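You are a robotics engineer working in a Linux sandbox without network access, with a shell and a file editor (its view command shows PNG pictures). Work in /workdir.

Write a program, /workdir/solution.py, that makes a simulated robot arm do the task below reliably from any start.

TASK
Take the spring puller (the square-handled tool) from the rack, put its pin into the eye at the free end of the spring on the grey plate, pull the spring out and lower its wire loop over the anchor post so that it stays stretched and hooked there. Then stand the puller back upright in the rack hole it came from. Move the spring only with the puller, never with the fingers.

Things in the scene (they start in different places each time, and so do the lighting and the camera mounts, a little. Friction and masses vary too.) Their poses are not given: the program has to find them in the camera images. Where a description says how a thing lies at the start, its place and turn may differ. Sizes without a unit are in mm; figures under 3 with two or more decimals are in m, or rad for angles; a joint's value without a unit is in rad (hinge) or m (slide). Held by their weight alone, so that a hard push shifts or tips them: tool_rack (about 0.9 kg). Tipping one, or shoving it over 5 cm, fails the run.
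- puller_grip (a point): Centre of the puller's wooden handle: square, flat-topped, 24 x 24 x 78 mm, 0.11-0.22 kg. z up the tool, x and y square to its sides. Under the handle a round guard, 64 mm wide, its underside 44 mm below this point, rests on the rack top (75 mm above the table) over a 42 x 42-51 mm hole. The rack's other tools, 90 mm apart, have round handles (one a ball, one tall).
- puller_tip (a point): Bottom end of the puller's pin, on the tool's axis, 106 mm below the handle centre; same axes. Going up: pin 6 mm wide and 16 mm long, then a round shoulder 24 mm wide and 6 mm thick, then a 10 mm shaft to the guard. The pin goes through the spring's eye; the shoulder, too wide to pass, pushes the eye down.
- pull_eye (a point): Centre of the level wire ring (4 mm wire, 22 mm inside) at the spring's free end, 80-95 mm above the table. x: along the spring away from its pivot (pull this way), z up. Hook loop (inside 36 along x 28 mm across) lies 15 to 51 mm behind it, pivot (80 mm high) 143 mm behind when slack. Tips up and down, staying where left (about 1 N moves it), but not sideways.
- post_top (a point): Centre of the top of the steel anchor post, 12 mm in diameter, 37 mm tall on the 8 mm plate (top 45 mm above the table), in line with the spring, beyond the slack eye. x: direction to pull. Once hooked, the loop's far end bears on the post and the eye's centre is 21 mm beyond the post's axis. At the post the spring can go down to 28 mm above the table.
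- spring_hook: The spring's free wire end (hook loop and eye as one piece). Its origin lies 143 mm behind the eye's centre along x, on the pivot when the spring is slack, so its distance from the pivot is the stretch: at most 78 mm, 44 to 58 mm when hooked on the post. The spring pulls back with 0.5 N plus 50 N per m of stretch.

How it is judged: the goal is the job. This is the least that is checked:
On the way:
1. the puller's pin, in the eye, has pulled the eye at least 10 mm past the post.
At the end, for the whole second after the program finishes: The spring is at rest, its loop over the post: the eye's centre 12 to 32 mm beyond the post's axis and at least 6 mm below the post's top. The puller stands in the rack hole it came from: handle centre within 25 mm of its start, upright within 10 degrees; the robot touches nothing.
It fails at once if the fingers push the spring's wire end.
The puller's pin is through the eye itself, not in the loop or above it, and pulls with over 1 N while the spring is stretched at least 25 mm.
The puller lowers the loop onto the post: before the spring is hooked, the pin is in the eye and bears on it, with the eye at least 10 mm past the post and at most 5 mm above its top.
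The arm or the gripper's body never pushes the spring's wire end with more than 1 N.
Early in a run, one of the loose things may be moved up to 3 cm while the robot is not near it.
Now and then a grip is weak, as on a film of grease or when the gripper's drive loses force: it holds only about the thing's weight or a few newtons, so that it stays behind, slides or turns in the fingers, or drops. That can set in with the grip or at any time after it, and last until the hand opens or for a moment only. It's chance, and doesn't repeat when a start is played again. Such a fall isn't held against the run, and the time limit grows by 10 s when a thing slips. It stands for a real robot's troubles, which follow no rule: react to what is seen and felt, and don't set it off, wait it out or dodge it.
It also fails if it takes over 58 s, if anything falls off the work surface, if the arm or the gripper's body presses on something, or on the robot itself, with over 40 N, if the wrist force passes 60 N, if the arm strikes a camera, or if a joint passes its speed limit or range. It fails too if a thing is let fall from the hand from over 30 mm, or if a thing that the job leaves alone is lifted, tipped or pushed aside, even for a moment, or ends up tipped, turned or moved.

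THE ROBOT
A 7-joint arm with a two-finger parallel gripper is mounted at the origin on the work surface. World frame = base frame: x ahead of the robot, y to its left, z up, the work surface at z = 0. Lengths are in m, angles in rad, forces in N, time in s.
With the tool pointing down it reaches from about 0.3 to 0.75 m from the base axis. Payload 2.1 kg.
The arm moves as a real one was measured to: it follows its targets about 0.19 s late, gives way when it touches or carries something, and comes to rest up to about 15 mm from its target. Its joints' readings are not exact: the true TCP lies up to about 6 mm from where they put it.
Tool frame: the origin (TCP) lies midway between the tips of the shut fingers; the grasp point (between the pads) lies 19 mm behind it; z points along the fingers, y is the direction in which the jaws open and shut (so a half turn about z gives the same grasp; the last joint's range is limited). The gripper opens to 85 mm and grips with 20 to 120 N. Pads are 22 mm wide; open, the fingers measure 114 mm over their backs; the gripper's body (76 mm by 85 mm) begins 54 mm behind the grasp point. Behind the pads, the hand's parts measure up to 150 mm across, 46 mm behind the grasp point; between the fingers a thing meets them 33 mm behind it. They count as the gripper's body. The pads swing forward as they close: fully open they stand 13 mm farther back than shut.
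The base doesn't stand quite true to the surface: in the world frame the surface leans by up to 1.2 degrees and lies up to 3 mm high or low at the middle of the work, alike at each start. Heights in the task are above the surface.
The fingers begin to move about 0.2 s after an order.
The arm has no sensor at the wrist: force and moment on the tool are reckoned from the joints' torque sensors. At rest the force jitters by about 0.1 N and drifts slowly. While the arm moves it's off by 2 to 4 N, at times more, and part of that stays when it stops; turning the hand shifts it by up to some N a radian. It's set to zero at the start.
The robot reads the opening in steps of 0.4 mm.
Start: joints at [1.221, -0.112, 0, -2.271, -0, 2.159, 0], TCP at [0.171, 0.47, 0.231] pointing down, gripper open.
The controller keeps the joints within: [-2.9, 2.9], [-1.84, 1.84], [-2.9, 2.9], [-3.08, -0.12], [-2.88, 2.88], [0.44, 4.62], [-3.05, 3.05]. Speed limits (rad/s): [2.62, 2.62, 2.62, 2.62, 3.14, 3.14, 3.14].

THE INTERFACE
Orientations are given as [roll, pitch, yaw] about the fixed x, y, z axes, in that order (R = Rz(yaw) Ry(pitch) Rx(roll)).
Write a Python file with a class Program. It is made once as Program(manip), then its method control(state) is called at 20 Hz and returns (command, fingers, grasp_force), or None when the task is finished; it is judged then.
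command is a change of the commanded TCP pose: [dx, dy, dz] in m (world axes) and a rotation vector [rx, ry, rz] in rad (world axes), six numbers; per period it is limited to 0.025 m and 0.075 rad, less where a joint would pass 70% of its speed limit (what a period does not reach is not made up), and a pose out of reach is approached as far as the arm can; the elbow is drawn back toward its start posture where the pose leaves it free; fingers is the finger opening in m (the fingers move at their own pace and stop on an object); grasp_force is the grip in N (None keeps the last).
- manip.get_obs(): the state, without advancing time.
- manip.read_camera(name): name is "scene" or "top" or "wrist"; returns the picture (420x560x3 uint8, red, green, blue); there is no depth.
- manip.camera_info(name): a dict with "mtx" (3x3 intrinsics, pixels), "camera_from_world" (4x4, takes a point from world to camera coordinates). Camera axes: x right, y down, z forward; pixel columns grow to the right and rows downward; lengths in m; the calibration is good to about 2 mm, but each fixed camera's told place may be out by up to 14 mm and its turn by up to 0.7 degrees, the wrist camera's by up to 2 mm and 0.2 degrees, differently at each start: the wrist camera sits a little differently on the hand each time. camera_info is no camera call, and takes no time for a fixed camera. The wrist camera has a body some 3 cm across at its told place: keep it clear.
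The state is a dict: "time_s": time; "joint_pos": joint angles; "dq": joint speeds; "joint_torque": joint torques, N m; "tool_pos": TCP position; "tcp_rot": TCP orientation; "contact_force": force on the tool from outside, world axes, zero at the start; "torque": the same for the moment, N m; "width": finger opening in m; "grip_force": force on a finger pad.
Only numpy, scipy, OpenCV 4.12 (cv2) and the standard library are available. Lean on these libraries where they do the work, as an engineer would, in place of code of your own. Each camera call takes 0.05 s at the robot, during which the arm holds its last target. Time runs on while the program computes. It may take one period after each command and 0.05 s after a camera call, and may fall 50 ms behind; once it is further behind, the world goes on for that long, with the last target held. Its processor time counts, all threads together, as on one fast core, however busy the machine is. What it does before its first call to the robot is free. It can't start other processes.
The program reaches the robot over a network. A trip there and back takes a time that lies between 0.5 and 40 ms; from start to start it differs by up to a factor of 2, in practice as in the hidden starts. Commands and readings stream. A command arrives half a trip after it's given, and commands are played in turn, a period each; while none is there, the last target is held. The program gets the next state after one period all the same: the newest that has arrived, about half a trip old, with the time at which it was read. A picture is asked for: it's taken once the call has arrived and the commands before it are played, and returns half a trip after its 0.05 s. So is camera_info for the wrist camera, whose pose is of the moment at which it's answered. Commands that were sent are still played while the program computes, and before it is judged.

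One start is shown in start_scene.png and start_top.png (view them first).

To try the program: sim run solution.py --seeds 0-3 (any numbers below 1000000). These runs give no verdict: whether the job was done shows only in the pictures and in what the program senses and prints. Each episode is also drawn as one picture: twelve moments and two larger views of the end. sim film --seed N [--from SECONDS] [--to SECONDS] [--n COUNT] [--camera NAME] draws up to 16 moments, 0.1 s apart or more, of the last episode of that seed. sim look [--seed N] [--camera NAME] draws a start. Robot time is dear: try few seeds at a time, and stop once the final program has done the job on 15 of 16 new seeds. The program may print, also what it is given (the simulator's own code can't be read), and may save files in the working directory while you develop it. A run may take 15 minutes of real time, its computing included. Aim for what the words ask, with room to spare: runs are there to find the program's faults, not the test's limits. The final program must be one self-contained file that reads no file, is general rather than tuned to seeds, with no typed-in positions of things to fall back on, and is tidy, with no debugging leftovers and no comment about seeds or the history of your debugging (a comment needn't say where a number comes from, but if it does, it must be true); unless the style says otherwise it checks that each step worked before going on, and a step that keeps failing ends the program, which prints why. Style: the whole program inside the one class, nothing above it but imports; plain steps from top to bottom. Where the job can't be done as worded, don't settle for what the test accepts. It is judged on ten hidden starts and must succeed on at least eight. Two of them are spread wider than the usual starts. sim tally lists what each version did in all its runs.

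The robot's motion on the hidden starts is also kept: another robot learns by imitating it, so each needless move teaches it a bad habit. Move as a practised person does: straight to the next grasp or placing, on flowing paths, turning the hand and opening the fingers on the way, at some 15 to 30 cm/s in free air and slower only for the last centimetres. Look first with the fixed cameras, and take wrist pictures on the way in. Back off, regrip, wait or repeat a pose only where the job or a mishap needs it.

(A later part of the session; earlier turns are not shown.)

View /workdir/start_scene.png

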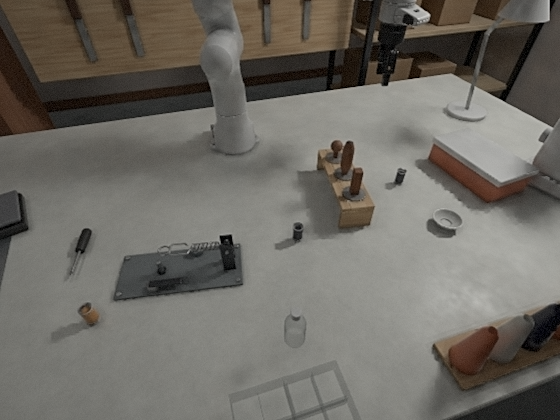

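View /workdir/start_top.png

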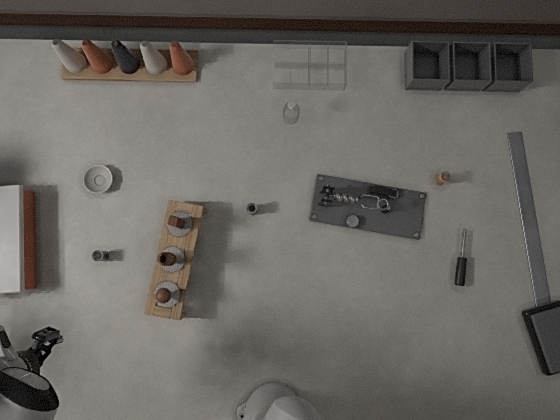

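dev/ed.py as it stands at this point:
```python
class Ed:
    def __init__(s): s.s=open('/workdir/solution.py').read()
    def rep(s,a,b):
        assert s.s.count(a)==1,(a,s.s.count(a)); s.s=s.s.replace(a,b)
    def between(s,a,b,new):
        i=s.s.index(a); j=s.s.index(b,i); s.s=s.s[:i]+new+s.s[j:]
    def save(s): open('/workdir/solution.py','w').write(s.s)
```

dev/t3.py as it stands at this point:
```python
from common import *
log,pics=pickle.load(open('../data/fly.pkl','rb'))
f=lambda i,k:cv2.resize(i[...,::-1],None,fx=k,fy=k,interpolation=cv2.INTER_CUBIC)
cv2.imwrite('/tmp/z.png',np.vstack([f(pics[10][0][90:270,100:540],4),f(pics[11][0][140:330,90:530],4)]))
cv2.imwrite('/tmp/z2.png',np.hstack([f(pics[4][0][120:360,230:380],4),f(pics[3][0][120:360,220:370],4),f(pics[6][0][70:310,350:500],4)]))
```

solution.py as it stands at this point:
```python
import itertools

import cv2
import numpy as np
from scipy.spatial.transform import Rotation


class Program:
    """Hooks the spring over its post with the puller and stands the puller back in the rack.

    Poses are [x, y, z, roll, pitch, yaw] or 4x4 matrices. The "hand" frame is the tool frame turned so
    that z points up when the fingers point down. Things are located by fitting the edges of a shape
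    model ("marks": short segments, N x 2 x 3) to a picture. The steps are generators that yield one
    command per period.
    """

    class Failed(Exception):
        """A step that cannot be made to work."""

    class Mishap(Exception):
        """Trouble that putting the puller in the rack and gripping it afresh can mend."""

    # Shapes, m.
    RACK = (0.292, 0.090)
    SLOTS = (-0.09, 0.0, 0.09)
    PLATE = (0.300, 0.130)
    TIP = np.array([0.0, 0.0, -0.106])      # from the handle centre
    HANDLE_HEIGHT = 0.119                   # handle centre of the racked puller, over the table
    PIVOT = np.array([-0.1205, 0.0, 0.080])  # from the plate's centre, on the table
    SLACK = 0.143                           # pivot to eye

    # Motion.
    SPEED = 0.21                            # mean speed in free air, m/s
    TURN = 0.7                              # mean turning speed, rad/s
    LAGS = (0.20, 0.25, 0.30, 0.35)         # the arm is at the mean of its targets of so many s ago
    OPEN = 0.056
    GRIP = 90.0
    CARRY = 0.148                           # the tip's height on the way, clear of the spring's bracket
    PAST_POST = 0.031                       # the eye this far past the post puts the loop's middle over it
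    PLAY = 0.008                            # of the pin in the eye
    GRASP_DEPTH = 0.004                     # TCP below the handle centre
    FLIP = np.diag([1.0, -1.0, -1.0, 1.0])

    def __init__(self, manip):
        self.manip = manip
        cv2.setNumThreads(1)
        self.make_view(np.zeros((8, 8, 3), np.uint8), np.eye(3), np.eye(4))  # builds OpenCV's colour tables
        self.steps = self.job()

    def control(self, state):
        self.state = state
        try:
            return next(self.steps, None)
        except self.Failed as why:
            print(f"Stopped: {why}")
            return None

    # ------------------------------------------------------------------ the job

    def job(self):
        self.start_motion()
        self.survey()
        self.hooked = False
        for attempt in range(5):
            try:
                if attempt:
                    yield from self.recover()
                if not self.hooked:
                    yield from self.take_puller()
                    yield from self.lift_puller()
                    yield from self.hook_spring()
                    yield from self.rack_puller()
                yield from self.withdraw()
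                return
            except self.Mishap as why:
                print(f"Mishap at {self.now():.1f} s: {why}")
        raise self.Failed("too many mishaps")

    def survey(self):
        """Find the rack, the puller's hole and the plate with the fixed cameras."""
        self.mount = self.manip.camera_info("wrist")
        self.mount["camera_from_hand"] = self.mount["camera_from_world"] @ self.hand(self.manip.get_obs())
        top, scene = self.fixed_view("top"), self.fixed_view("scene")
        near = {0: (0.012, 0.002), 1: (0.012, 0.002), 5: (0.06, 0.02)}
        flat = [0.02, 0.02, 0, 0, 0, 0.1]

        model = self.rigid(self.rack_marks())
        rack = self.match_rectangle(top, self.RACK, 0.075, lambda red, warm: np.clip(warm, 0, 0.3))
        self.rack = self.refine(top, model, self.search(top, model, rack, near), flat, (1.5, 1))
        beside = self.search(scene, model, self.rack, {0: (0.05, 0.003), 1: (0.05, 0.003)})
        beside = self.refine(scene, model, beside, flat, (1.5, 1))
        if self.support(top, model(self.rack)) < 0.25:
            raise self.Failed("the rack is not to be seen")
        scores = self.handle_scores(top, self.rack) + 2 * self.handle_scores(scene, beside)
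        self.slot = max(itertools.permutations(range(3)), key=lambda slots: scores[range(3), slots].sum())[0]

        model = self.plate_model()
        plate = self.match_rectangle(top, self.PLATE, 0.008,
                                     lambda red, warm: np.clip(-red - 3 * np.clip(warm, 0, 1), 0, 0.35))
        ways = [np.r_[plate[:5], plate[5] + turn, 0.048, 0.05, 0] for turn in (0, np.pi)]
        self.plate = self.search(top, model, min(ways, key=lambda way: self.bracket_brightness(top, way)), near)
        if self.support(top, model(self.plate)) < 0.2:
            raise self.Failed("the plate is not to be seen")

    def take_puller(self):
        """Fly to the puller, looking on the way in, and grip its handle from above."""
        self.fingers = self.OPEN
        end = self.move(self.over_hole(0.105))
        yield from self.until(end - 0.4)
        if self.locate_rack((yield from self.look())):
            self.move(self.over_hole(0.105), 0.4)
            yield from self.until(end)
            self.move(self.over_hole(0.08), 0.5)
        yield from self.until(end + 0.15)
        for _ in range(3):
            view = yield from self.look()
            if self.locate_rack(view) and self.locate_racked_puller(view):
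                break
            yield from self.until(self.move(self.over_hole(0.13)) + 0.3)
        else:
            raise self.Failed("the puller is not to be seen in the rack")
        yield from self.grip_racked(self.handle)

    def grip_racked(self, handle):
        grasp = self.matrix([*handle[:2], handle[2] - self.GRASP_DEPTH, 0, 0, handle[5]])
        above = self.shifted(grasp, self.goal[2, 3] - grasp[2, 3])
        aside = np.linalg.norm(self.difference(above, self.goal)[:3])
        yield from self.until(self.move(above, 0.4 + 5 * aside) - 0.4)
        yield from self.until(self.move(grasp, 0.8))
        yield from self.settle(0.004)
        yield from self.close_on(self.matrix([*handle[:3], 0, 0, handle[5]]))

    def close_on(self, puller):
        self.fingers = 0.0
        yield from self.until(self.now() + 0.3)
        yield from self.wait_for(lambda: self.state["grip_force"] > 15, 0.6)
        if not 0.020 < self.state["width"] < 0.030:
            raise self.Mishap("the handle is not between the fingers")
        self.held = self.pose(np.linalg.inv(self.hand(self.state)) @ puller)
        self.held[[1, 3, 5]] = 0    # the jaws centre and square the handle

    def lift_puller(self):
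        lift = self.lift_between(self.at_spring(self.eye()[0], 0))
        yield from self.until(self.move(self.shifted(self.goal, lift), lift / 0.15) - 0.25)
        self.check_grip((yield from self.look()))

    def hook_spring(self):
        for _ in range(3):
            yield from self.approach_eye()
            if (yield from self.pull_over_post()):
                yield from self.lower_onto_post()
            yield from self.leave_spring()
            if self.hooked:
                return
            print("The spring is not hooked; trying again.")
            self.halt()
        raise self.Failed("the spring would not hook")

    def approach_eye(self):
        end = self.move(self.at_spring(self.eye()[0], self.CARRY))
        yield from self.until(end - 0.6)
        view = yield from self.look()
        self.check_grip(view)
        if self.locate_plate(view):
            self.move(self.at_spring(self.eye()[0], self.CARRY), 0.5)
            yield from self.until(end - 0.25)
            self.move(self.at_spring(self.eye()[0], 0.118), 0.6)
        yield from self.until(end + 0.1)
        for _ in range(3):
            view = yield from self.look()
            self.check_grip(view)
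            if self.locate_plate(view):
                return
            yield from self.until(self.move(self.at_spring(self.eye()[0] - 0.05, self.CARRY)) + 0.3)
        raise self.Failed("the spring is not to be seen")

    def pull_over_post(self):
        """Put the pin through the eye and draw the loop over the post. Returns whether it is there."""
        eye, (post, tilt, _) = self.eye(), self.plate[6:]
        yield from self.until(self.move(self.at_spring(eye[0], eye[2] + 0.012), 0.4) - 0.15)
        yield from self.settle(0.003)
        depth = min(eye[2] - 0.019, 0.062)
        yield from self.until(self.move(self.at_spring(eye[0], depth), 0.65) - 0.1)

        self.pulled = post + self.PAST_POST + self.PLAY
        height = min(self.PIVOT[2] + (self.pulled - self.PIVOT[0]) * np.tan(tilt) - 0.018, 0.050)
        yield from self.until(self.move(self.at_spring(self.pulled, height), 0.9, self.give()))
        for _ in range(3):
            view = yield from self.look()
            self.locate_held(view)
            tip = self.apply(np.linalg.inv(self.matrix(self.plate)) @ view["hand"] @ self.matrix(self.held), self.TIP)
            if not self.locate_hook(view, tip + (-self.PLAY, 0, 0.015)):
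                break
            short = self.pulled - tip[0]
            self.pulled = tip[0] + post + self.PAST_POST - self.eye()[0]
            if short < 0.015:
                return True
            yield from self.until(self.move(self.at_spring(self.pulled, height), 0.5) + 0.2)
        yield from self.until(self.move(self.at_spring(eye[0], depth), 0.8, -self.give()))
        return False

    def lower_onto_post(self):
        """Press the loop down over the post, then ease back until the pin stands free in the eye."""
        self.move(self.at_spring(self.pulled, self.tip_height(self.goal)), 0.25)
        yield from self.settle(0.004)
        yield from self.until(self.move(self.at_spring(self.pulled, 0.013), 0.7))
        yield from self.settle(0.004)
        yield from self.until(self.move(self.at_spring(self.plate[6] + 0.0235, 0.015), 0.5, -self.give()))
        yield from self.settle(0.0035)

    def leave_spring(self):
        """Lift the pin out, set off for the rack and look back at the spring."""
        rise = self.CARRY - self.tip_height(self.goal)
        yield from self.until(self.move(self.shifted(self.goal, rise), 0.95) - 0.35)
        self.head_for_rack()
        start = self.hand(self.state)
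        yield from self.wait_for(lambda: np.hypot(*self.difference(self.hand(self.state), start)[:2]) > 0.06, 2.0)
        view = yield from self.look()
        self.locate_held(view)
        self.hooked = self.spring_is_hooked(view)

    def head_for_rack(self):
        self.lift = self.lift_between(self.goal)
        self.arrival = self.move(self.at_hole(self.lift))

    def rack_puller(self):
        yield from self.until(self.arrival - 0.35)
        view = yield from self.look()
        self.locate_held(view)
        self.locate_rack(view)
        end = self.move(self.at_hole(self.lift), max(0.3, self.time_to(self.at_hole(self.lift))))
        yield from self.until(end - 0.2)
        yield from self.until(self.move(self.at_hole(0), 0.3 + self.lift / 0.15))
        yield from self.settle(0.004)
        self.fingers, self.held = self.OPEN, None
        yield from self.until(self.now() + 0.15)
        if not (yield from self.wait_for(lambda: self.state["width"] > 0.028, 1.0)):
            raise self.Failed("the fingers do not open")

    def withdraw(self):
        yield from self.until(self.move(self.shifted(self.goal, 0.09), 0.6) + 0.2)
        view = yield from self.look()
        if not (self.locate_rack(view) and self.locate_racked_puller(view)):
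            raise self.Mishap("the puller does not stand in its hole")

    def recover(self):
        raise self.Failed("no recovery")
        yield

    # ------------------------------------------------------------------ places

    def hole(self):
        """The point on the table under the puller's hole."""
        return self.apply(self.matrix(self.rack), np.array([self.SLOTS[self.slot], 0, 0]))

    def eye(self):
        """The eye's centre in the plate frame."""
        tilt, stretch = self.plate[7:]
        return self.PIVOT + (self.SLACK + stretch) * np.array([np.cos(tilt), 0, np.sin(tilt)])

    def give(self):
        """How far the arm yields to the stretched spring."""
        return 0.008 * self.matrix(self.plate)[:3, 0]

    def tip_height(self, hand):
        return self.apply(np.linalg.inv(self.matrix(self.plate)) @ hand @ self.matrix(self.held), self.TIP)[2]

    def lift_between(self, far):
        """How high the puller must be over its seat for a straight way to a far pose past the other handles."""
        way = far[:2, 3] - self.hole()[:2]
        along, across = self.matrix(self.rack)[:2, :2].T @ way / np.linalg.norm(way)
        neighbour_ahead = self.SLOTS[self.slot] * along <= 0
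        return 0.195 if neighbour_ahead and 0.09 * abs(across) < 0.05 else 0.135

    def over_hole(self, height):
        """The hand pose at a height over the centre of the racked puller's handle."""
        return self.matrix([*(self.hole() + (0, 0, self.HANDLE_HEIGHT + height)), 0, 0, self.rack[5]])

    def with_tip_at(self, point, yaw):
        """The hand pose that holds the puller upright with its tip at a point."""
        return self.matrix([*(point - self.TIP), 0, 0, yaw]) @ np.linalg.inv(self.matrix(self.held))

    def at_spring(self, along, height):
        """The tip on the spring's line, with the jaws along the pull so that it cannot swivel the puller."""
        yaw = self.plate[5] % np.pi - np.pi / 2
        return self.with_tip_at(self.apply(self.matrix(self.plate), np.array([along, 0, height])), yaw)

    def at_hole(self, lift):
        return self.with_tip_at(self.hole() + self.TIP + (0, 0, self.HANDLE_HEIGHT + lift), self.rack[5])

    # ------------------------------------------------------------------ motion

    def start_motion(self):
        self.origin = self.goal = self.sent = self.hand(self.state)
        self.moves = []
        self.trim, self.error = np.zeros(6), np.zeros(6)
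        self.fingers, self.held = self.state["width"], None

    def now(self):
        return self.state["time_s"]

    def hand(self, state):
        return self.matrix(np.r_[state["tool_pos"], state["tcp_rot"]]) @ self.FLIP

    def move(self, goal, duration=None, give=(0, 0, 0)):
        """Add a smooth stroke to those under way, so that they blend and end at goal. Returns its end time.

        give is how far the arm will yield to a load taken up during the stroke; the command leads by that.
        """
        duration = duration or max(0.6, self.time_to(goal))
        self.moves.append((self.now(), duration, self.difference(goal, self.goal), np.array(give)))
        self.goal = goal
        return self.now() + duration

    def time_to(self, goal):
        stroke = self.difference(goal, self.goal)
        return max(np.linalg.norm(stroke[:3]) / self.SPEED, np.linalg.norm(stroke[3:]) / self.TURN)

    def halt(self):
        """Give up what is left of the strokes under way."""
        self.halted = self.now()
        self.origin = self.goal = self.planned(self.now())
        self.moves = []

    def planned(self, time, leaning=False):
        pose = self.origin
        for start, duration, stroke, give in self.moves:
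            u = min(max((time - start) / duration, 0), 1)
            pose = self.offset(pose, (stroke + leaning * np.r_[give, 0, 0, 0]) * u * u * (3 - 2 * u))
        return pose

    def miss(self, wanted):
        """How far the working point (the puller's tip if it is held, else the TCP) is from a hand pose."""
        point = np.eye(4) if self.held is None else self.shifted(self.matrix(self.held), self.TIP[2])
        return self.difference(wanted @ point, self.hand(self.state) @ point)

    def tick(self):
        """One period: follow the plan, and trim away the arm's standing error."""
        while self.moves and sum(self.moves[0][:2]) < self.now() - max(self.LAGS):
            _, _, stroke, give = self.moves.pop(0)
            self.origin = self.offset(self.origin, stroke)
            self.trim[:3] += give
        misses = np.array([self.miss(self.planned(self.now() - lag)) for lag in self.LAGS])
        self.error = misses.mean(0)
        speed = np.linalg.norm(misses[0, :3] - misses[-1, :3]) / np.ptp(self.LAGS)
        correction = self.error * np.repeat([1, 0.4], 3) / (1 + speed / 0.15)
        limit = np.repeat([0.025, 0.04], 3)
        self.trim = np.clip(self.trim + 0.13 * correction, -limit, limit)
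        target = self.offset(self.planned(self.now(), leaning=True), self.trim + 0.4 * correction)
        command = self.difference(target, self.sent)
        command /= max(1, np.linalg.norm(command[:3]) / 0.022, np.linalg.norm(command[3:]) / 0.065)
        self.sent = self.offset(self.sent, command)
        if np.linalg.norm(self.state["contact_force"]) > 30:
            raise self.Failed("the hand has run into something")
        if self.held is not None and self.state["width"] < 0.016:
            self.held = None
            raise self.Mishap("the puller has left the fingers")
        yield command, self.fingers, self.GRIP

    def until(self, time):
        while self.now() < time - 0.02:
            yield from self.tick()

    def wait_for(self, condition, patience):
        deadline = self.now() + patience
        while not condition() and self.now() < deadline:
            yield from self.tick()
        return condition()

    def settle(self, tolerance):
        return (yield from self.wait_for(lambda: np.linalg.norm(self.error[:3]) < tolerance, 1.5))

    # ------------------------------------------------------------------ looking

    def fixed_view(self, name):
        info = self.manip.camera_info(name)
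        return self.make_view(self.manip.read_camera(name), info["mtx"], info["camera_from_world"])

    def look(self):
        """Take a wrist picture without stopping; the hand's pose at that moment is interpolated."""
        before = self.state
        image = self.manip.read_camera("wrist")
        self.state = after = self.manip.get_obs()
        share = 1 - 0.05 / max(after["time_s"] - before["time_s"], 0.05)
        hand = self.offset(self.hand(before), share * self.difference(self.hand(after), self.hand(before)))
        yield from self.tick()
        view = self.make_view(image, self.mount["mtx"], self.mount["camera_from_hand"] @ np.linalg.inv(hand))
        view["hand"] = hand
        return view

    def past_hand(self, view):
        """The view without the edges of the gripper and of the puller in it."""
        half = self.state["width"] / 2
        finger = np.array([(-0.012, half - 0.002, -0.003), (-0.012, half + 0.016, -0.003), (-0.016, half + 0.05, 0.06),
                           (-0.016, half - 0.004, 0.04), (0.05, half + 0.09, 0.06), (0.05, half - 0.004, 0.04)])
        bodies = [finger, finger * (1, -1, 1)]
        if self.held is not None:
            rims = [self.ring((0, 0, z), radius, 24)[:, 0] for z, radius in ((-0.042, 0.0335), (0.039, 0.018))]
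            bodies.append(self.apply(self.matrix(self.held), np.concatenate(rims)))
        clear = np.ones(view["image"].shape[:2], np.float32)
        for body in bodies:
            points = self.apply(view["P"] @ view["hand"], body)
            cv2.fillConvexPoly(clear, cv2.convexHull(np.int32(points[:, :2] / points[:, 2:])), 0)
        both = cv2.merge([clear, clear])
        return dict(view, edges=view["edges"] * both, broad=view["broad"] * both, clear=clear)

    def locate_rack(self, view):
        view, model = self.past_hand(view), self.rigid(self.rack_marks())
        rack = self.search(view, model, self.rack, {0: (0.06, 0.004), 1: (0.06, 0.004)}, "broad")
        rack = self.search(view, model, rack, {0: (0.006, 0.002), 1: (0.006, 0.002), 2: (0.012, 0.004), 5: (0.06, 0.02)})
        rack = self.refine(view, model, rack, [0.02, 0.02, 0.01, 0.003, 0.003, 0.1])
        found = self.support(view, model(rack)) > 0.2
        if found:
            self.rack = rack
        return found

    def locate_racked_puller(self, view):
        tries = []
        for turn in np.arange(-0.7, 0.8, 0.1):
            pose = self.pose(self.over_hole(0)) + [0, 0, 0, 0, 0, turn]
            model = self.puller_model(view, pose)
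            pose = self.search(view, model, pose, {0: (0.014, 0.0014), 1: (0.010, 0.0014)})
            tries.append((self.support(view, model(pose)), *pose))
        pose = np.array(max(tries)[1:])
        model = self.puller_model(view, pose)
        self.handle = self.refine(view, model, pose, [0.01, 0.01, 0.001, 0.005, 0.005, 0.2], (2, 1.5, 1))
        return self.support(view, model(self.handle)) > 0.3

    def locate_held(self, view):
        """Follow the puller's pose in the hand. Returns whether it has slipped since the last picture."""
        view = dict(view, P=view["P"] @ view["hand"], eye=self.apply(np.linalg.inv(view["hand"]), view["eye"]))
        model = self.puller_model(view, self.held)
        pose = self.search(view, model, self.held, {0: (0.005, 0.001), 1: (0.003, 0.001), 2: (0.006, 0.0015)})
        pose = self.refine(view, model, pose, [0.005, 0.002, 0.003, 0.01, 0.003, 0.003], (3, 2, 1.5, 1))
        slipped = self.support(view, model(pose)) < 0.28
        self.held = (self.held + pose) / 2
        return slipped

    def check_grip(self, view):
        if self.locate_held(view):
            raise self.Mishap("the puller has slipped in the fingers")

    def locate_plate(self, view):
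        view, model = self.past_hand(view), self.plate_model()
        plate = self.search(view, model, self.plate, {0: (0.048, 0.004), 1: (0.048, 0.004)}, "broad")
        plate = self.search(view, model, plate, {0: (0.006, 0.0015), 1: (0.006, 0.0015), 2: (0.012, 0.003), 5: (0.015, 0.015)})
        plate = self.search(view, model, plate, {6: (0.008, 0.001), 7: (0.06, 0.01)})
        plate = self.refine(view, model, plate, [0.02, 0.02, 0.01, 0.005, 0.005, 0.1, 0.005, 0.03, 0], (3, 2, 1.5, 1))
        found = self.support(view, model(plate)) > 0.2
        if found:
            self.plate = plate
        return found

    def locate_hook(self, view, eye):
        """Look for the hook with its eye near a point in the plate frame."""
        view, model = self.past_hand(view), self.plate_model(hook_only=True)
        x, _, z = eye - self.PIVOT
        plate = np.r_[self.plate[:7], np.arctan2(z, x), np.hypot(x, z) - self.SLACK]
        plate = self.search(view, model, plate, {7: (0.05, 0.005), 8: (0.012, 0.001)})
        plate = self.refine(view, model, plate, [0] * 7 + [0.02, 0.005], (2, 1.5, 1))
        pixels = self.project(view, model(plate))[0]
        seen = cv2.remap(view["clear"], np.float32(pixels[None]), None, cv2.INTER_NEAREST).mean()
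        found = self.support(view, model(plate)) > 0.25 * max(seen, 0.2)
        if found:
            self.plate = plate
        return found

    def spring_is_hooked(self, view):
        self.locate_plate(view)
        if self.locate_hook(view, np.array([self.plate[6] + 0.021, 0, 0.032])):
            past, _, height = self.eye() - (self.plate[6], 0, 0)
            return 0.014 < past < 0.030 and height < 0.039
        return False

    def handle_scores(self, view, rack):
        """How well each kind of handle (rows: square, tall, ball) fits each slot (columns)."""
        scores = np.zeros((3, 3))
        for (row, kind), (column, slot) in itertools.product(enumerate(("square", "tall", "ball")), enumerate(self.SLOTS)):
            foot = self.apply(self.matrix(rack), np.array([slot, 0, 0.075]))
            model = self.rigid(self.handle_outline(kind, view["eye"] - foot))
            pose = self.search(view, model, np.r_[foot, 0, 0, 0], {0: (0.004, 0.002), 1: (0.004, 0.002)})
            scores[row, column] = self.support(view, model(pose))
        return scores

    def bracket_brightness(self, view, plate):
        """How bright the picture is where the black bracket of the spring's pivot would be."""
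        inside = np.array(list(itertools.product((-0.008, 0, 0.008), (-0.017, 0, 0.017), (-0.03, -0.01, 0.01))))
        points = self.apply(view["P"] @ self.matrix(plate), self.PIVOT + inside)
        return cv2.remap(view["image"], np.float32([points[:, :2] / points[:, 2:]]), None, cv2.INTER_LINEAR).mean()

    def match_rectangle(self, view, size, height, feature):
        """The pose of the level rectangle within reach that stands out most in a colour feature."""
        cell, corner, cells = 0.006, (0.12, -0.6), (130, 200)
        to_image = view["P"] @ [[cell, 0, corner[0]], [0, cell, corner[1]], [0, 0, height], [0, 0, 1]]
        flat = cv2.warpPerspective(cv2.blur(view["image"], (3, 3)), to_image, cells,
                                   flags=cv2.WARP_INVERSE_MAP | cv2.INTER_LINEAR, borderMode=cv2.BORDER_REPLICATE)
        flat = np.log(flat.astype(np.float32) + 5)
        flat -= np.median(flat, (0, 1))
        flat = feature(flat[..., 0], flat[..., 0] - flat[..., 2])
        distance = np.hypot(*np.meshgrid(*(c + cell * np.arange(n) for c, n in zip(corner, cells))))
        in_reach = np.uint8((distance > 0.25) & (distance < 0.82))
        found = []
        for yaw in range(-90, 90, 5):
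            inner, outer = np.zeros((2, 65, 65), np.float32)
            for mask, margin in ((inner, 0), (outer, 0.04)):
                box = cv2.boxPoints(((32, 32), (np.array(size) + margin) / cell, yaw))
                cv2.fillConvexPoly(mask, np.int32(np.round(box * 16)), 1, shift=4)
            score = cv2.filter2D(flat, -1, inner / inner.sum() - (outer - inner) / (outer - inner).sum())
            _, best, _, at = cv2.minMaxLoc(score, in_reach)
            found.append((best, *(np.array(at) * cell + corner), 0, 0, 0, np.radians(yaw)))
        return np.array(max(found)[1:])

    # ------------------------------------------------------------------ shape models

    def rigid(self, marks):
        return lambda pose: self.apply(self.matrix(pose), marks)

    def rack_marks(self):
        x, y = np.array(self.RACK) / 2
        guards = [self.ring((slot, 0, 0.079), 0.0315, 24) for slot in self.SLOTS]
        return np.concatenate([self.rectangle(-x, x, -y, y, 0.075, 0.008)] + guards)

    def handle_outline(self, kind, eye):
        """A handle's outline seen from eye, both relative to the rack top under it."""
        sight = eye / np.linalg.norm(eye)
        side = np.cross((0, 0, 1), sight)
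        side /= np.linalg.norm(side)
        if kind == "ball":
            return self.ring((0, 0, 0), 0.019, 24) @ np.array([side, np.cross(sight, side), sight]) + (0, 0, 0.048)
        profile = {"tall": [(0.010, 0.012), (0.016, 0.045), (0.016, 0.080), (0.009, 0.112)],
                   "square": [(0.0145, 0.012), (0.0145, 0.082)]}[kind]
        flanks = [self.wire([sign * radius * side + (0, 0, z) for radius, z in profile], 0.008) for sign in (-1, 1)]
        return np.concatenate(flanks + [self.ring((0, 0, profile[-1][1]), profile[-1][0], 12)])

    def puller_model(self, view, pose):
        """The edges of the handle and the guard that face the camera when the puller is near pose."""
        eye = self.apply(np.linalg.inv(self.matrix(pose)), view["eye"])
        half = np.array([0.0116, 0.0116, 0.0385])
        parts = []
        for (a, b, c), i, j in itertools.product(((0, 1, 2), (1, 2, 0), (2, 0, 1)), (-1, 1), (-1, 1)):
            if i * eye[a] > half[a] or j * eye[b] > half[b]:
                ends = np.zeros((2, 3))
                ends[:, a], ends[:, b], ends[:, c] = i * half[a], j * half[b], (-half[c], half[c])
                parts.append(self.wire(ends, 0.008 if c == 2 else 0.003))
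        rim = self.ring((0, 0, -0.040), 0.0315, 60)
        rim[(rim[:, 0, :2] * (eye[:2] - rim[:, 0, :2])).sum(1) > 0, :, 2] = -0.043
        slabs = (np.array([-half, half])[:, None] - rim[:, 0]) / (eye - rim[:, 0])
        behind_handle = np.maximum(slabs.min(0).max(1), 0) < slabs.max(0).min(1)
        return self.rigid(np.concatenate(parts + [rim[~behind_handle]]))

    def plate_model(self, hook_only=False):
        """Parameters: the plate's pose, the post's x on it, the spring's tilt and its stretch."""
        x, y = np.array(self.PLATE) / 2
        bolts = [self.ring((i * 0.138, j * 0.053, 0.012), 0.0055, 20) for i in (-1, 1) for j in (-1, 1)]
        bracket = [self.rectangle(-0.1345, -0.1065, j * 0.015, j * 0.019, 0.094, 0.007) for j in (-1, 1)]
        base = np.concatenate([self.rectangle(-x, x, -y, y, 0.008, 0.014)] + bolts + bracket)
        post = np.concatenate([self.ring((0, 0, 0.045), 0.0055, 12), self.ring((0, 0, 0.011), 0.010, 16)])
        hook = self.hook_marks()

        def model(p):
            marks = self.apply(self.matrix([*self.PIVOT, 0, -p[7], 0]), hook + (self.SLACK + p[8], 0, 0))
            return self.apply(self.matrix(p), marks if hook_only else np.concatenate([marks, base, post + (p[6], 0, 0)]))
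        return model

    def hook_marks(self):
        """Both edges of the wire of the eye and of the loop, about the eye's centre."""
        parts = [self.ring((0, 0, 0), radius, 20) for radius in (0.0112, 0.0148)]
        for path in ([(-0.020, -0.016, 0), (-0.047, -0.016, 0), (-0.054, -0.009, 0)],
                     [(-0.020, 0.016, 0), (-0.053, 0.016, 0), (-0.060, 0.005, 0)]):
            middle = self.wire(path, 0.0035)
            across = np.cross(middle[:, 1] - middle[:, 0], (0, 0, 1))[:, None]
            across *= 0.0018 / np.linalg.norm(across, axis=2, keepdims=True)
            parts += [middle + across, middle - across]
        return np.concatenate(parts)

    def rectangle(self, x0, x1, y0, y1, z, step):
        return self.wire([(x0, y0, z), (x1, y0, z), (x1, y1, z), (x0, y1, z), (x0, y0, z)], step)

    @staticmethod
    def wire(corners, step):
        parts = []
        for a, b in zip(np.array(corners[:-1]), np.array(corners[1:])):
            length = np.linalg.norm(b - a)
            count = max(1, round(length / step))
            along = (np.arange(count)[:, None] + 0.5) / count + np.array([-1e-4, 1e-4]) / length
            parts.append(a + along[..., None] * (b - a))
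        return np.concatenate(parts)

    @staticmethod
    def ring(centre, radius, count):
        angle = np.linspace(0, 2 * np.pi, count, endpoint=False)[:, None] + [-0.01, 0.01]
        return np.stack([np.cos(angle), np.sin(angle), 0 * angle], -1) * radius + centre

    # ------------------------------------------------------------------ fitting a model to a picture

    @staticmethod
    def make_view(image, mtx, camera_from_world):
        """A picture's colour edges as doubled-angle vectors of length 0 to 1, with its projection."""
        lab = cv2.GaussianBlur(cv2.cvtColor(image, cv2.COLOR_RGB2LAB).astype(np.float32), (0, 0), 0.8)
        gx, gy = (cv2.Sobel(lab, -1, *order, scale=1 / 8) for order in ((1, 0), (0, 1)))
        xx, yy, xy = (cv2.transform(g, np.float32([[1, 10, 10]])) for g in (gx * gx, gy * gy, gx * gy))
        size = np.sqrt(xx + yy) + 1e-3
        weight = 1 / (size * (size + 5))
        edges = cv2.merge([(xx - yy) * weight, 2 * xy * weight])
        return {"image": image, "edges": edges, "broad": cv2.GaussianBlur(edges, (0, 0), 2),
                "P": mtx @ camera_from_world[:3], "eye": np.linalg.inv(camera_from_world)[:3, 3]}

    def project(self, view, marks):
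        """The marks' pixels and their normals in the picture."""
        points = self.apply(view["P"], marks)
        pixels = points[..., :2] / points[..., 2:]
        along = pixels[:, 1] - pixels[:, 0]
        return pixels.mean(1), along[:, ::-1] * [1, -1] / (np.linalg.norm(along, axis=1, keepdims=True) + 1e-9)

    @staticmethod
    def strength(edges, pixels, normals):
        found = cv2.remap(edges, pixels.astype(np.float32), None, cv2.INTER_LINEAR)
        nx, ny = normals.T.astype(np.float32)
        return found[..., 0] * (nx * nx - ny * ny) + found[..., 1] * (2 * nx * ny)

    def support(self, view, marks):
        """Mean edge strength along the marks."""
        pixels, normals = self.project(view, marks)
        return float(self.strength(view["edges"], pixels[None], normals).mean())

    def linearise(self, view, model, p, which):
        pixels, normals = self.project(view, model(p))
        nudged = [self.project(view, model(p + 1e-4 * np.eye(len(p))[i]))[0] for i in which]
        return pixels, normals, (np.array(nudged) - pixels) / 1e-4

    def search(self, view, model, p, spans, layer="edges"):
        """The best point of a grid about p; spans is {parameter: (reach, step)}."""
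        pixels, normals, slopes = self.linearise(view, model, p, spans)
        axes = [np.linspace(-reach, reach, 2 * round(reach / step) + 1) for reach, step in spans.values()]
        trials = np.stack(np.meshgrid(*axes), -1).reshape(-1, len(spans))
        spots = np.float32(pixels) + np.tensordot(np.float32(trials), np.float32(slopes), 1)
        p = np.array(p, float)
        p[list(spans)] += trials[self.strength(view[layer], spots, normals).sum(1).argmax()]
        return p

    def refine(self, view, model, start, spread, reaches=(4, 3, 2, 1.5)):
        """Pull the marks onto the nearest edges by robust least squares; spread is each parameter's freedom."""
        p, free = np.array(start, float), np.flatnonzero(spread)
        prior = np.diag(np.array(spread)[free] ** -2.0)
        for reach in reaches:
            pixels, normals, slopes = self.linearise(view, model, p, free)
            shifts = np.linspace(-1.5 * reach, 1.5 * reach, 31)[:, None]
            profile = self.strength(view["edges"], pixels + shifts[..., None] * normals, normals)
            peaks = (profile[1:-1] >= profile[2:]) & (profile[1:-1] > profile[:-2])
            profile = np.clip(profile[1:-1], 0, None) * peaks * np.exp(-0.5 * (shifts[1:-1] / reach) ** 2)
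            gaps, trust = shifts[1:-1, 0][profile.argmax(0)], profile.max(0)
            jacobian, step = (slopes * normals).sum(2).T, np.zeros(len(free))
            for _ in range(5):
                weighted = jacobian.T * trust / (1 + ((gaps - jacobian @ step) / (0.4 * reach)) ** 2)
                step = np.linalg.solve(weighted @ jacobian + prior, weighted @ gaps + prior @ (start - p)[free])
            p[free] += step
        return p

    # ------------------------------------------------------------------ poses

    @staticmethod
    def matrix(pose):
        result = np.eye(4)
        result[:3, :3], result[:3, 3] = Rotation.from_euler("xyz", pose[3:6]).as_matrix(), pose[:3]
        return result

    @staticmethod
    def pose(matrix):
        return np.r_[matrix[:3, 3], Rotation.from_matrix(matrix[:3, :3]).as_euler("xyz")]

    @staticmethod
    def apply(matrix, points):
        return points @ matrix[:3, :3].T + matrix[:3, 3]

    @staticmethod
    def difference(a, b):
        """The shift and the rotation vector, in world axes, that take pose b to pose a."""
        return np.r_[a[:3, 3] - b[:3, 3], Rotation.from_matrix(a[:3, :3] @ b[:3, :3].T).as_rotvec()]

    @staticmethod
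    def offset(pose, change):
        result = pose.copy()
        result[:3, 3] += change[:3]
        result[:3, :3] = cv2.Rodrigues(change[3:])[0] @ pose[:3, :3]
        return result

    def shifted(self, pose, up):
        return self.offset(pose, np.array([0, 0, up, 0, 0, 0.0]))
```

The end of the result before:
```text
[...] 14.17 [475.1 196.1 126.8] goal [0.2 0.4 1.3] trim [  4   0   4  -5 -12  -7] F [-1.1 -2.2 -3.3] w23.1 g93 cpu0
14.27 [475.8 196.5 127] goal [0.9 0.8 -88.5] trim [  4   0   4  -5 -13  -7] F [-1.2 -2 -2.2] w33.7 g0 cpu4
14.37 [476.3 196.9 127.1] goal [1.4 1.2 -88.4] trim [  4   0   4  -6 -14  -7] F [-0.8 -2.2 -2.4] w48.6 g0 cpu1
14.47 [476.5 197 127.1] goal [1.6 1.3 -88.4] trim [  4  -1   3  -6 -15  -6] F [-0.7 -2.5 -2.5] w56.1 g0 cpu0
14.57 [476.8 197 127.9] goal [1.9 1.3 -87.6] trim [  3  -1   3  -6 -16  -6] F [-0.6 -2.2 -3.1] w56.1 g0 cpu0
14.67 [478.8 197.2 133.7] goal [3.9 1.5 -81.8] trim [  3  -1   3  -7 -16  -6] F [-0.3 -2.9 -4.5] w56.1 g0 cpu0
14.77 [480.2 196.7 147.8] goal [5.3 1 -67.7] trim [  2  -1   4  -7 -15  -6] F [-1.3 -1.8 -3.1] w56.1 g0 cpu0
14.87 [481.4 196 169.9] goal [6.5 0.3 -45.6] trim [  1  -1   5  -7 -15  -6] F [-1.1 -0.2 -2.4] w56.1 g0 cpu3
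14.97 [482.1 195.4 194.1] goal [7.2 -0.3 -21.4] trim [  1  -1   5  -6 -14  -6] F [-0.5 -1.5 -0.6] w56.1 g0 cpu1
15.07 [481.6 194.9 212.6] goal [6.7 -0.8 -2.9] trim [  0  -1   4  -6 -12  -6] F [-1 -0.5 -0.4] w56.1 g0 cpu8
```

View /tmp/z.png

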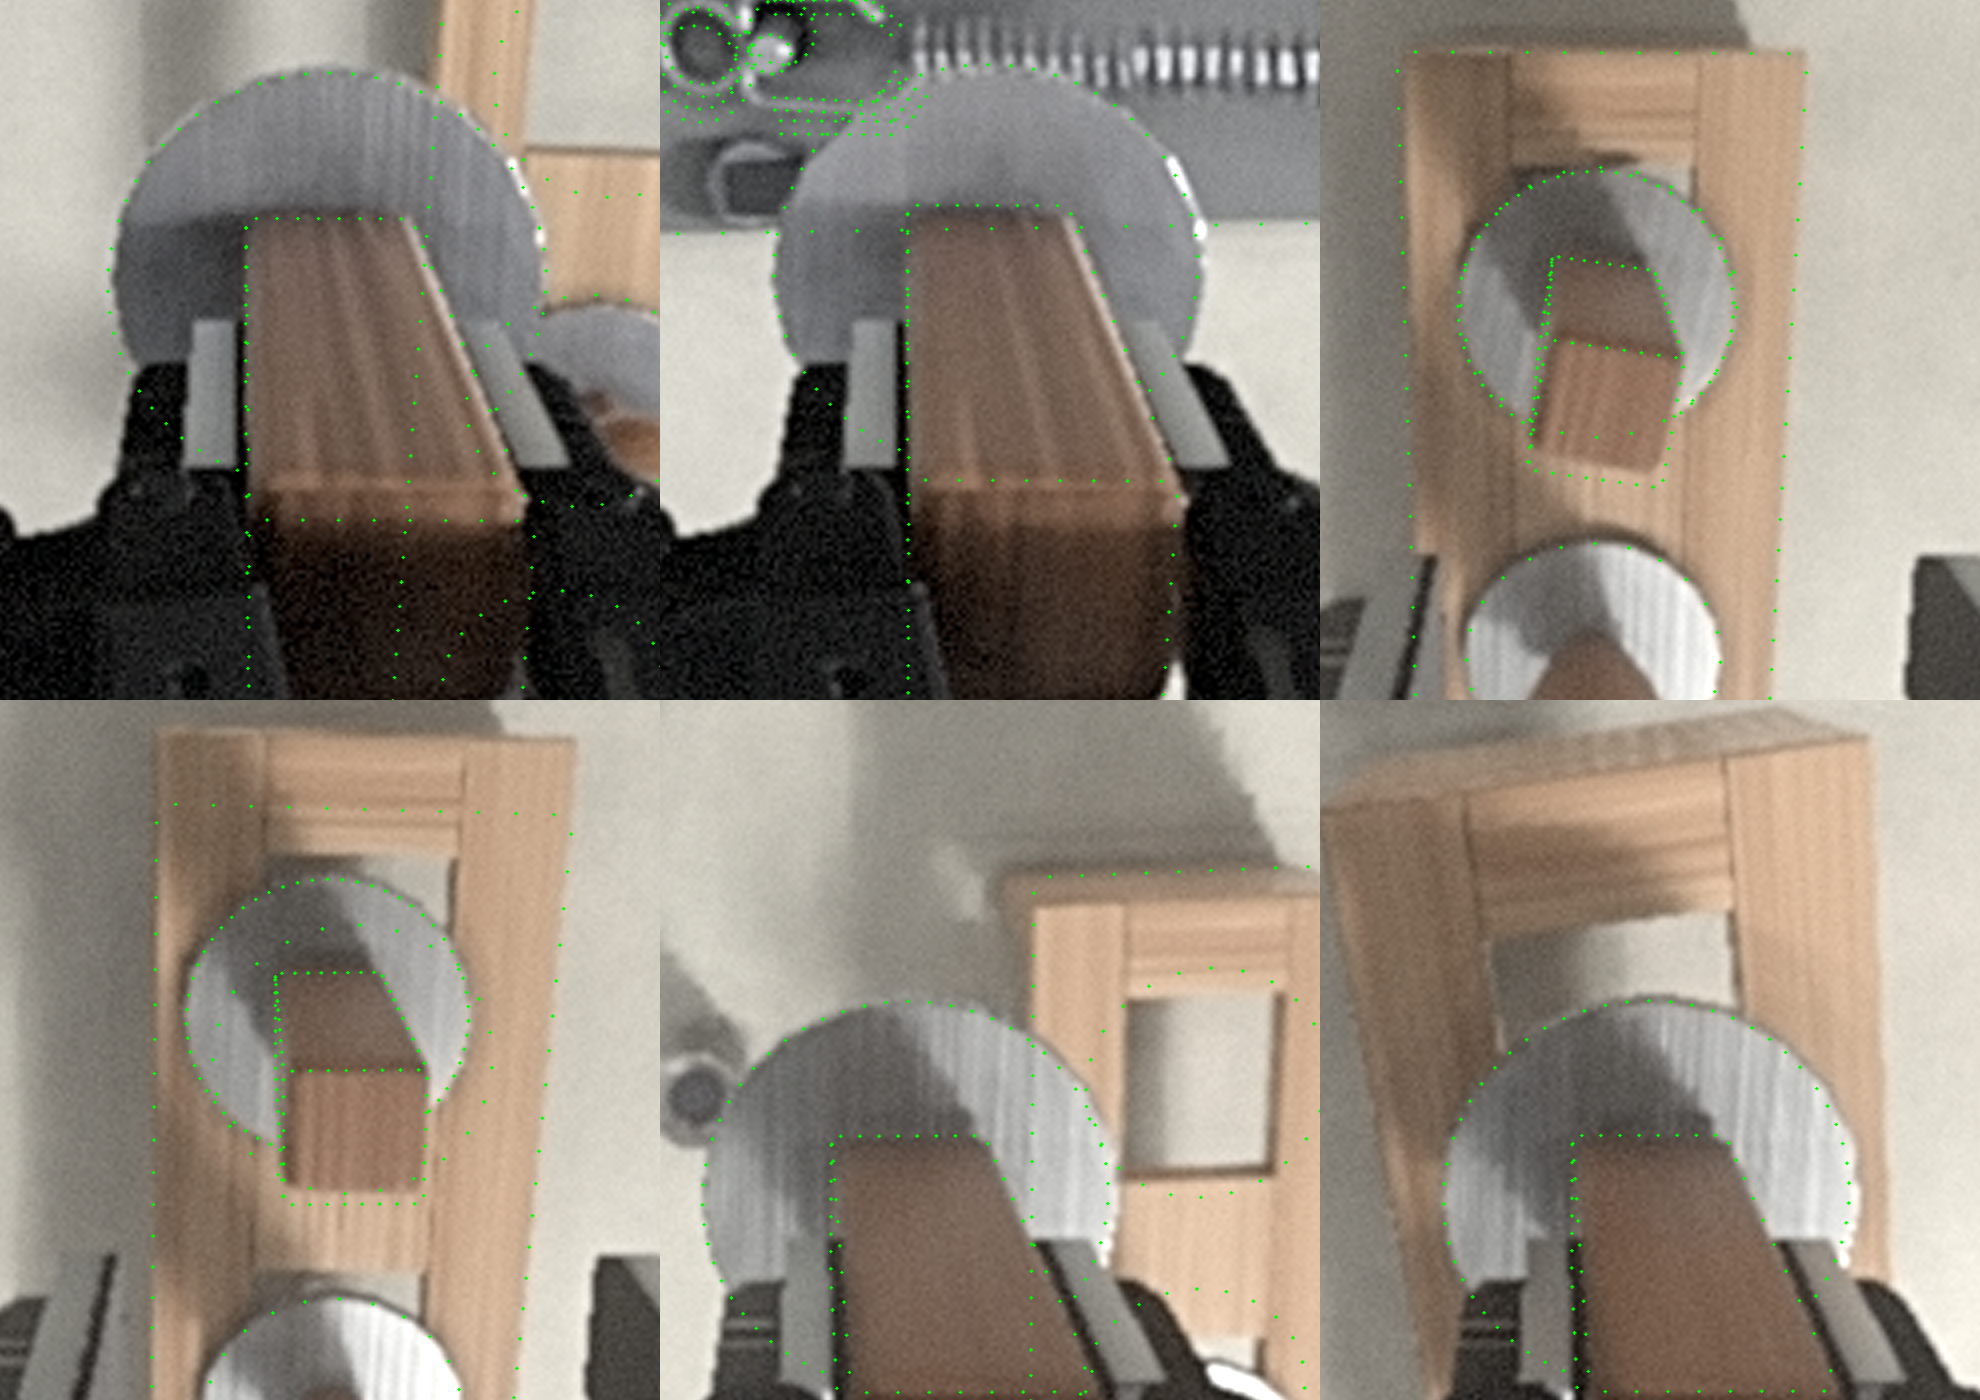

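```bash
cd /workdir/dev; python3 - <<'E'
from ed import Ed
e=Ed()
e.between("    @staticmethod\n    def make_view","    def project",'''    def make_view(self, image, mtx, camera_from_world):
        """A picture with its projection and its edges."""
        lab = cv2.cvtColor(image, cv2.COLOR_RGB2LAB).astype(np.float32)
        view = {"image": image, "P": mtx @ camera_from_world[:3], "eye": np.linalg.inv(camera_from_world)[:3, 3]}
        return self.with_edges(view, cv2.GaussianBlur(lab, (0, 0), 0.8), (1, 10, 10))

    def wood_view(self, view):
        """The view with only the edges between wood and grey, which shadows and grain hardly touch."""
        red, _, blue = cv2.split(cv2.GaussianBlur(view["image"].astype(np.float32), (0, 0), 1.0))
        return self.with_edges(view, (200 * (red - blue) / (red + blue + 20))[..., None], (1,))

    @staticmethod
    def with_edges(view, channels, weights):
        """Edges are doubled-angle vectors of length 0 to 1; "broad" is a blurred copy for coarse searches."""
        gx, gy = (cv2.Sobel(channels, -1, *order, scale=1 / 8) for order in ((1, 0), (0, 1)))
        xx, yy, xy = (cv2.transform(g, np.float32([weights])) for g in (gx * gx, gy * gy, gx * gy))
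        size = np.sqrt(xx + yy) + 1e-3
        scale = 1 / (size * (size + 5))
        edges = cv2.merge([(xx - yy) * scale, 2 * xy * scale])
        return dict(view, edges=edges, broad=cv2.GaussianBlur(edges, (0, 0), 2))

''')
e.between("    def rack_marks","    def handle_outline",'''    def rack_model(self, view):
        """The rack's outline and the three guards; a side that faces the camera is outlined by its lower edge."""
        eye = self.apply(np.linalg.inv(self.matrix(self.rack)), view["eye"])
        x, y = np.array(self.RACK) / 2
        parts = [self.ring((slot, 0, 0.079), 0.0315, 16) for slot in self.SLOTS]
        for sign in (-1, 1):
            end, side = (0.0 if sign * eye[0] > x else 0.075), (0.062 if sign * eye[1] > y else 0.075)
            parts += [self.wire([(sign * x, -y, end), (sign * x, y, end)], 0.003),
                      self.wire([(-x, sign * y, side), (x, sign * y, side)], 0.008)]
        return self.rigid(np.concatenate(parts))

''')
e.rep("view, model = self.past_hand(view), self.rigid(self.rack_marks())","view, model = self.past_hand(self.wood_view(view)), self.rack_model(view)")
e.between("        model = self.rigid(self.rack_marks())\n        rack = self.match","        if self.support(top, model(self.rack))",'''        self.rack = self.match_rectangle(top, self.RACK, 0.075, lambda red, warm: np.clip(warm, 0, 0.3))
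        wood, model = self.wood_view(top), self.rack_model(top)
        self.rack = self.refine(wood, model, self.search(wood, model, self.rack, near), flat, (1.5, 1))
        if self.support(wood, model(self.rack)) < 0.25:
            raise self.Failed("the rack is not to be seen")
        wood, model = self.wood_view(scene), self.rack_model(scene)
        beside = self.search(wood, model, self.rack, {0: (0.05, 0.003), 1: (0.05, 0.003)})
        beside = self.refine(wood, model, beside, flat, (1.5, 1))
''')
e.rep('''        if self.support(top, model(self.rack)) < 0.25:
            raise self.Failed("the rack is not to be seen")
''','')
e.save()
E
cat > t11.py <<'E'
exec(open('t10.py').read().split("for i in")[0])
hs=g.handle_scores; acc=[]
def h(*a): r=hs(*a); acc.append(r); return r
g.handle_scores=h
import itertools
for i in range(16):
    g.manip=M(cap(i)); g.survey(); sc=acc[-2]+2*acc[-1]; t=[max(sc[range(3),o].sum() for o in itertools.permutations(range(3)) if o[0]==k) for k in range(3)]
    print(i,g.slot,np.round(g.rack[[0,1,5]],3),np.round(t,2))
out=[]
for s in range(7,13):
    V=run(s)['views']
    for i in (2,3,9,10):
        w=view(g,V[i]); 
        if i>3: g.rack=r3.copy()
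        ok=g.locate_rack(w); ww=g.past_hand(g.wood_view(w)); m=g.rack_model(w)(g.rack)
        if i==3: r3=g.rack.copy()
        print(s,i,ok,np.round(g.rack[[0,1,2,5]]*1e3,1),round(g.support(ww,m),2))
        if i==9:
            H=w['P']@g.matrix(g.rack)@np.array([[.00025,0,-.16],[0,.00025,-.05],[0,0,.075],[0,0,1]])
            im=cv2.warpPerspective(w['image'][...,::-1],H,(1280,400),flags=cv2.WARP_INVERSE_MAP|cv2.INTER_CUBIC)
            for x in(-146,-120,-111,-69,-21,21,69,111,120,146): cv2.line(im,((x+160)*4,0),((x+160)*4,130),(0,255,0))
            for y in(-45,-21,21,45): cv2.line(im,(0,(y+50)*4),(1280,(y+50)*4),(0,255,0))
            e=np.clip(np.linalg.norm(ww['edges'],axis=2)*300,0,255).astype('u1')[:400,150:500]
            out.append(np.hstack([im,np.dstack([e]*3)])[::1])
cv2.imwrite('/tmp/z.png',cv2.resize(np.vstack([np.hstack(out[i:i+2]) for i in(0,2,4)]),None,fx=.65,fy=.65,interpolation=cv2.INTER_AREA))
E
python3 t11.py
```

View /tmp/z.png

```text
0 0 [0.481 0.343 0.032] [5.38 4.31 2.95]
1 1 [0.401 0.333 0.404] [2.5 4.71 3.62]
2 1 [0.525 0.305 -0.049] [3.95 4.8 3.02]
3 0 [0.574 0.244 0.455] [5.06 4.42 2.86]
4 0 [0.473 0.201 0.615] [4.55 3.87 2.59]
5 1 [0.464 0.342 0.338] [3.6 4.46 2.4]
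6 0 [0.599 0.315 0.043] [5.18 2.73 4.25]
7 2 [0.47 0.177 -0.326] [2.24 3.5 3.76]
8 0 [0.515 0.261 0.049] [5.02 2.9 4.22]
9 0 [0.563 0.252 0.548] [5.24 4.44 2.74]
10 2 [0.521 0.237 -0.024] [4 2.68 4.58]
11 1 [0.417 0.139 -0.096] [3.09 4.71 4.23]
12 0 [0.509 0.292 0.25] [4.8 2.83 3.91]
13 0 [0.511 0.164 0.134] [4.58 2.65 4.03]
14 0 [0.55 0.197 0.144] [4.8 4.01 2.6]
15 1 [0.51 0.342 0.189] [4.08 4.73 2.76]
7 2 True [474.3 177.2 3.9 -331] 0.36
7 3 True [473.4 176.8 2.1 -329.9] 0.31
7 9 True [473 176.1 0.6 -327.8] 0.22
7 10 True [473 176.5 2.1 -328] 0.28
8 2 False [515.2 261 0 44] 0.07
8 3 True [518.1 264.8 3.2 48.2] 0.22
8 9 False [518.1 264.8 3.2 48.2] 0.14
8 10 True [517.9 264.4 4.1 49.6] 0.25
9 2 False [564.4 252.6 0 546.3] 0.04
9 3 True [551.4 243.2 8.4 550.1] 0.24
9 9 False [551.4 243.2 8.4 550.1] 0.02
9 10 True [544 244.1 3.6 526.4] 0.21
10 2 True [524.9 231.7 8.8 -15.4] 0.29
10 3 True [524.9 230.1 1.2 -8.4] 0.28
10 9 True [525.6 228.4 -0.2 -17.2] 0.23
10 10 True [522.5 229.9 5.8 -19.2] 0.24
11 2 True [435.9 139.5 8.6 -94.5] 0.2
11 3 True [438.9 137.6 3.2 -97.5] 0.33
11 9 True [437 138.6 2.5 -96] 0.24
11 10 True [437.2 137.5 3.4 -94.8] 0.27
12 2 True [513.4 281.6 4 260.4] 0.2
12 3 True [511.8 281.8 8.5 263.1] 0.25
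12 9 False [511.8 281.8 8.5 263.1] 0.13
12 10 True [511.3 281.3 7.8 264.7] 0.27
```

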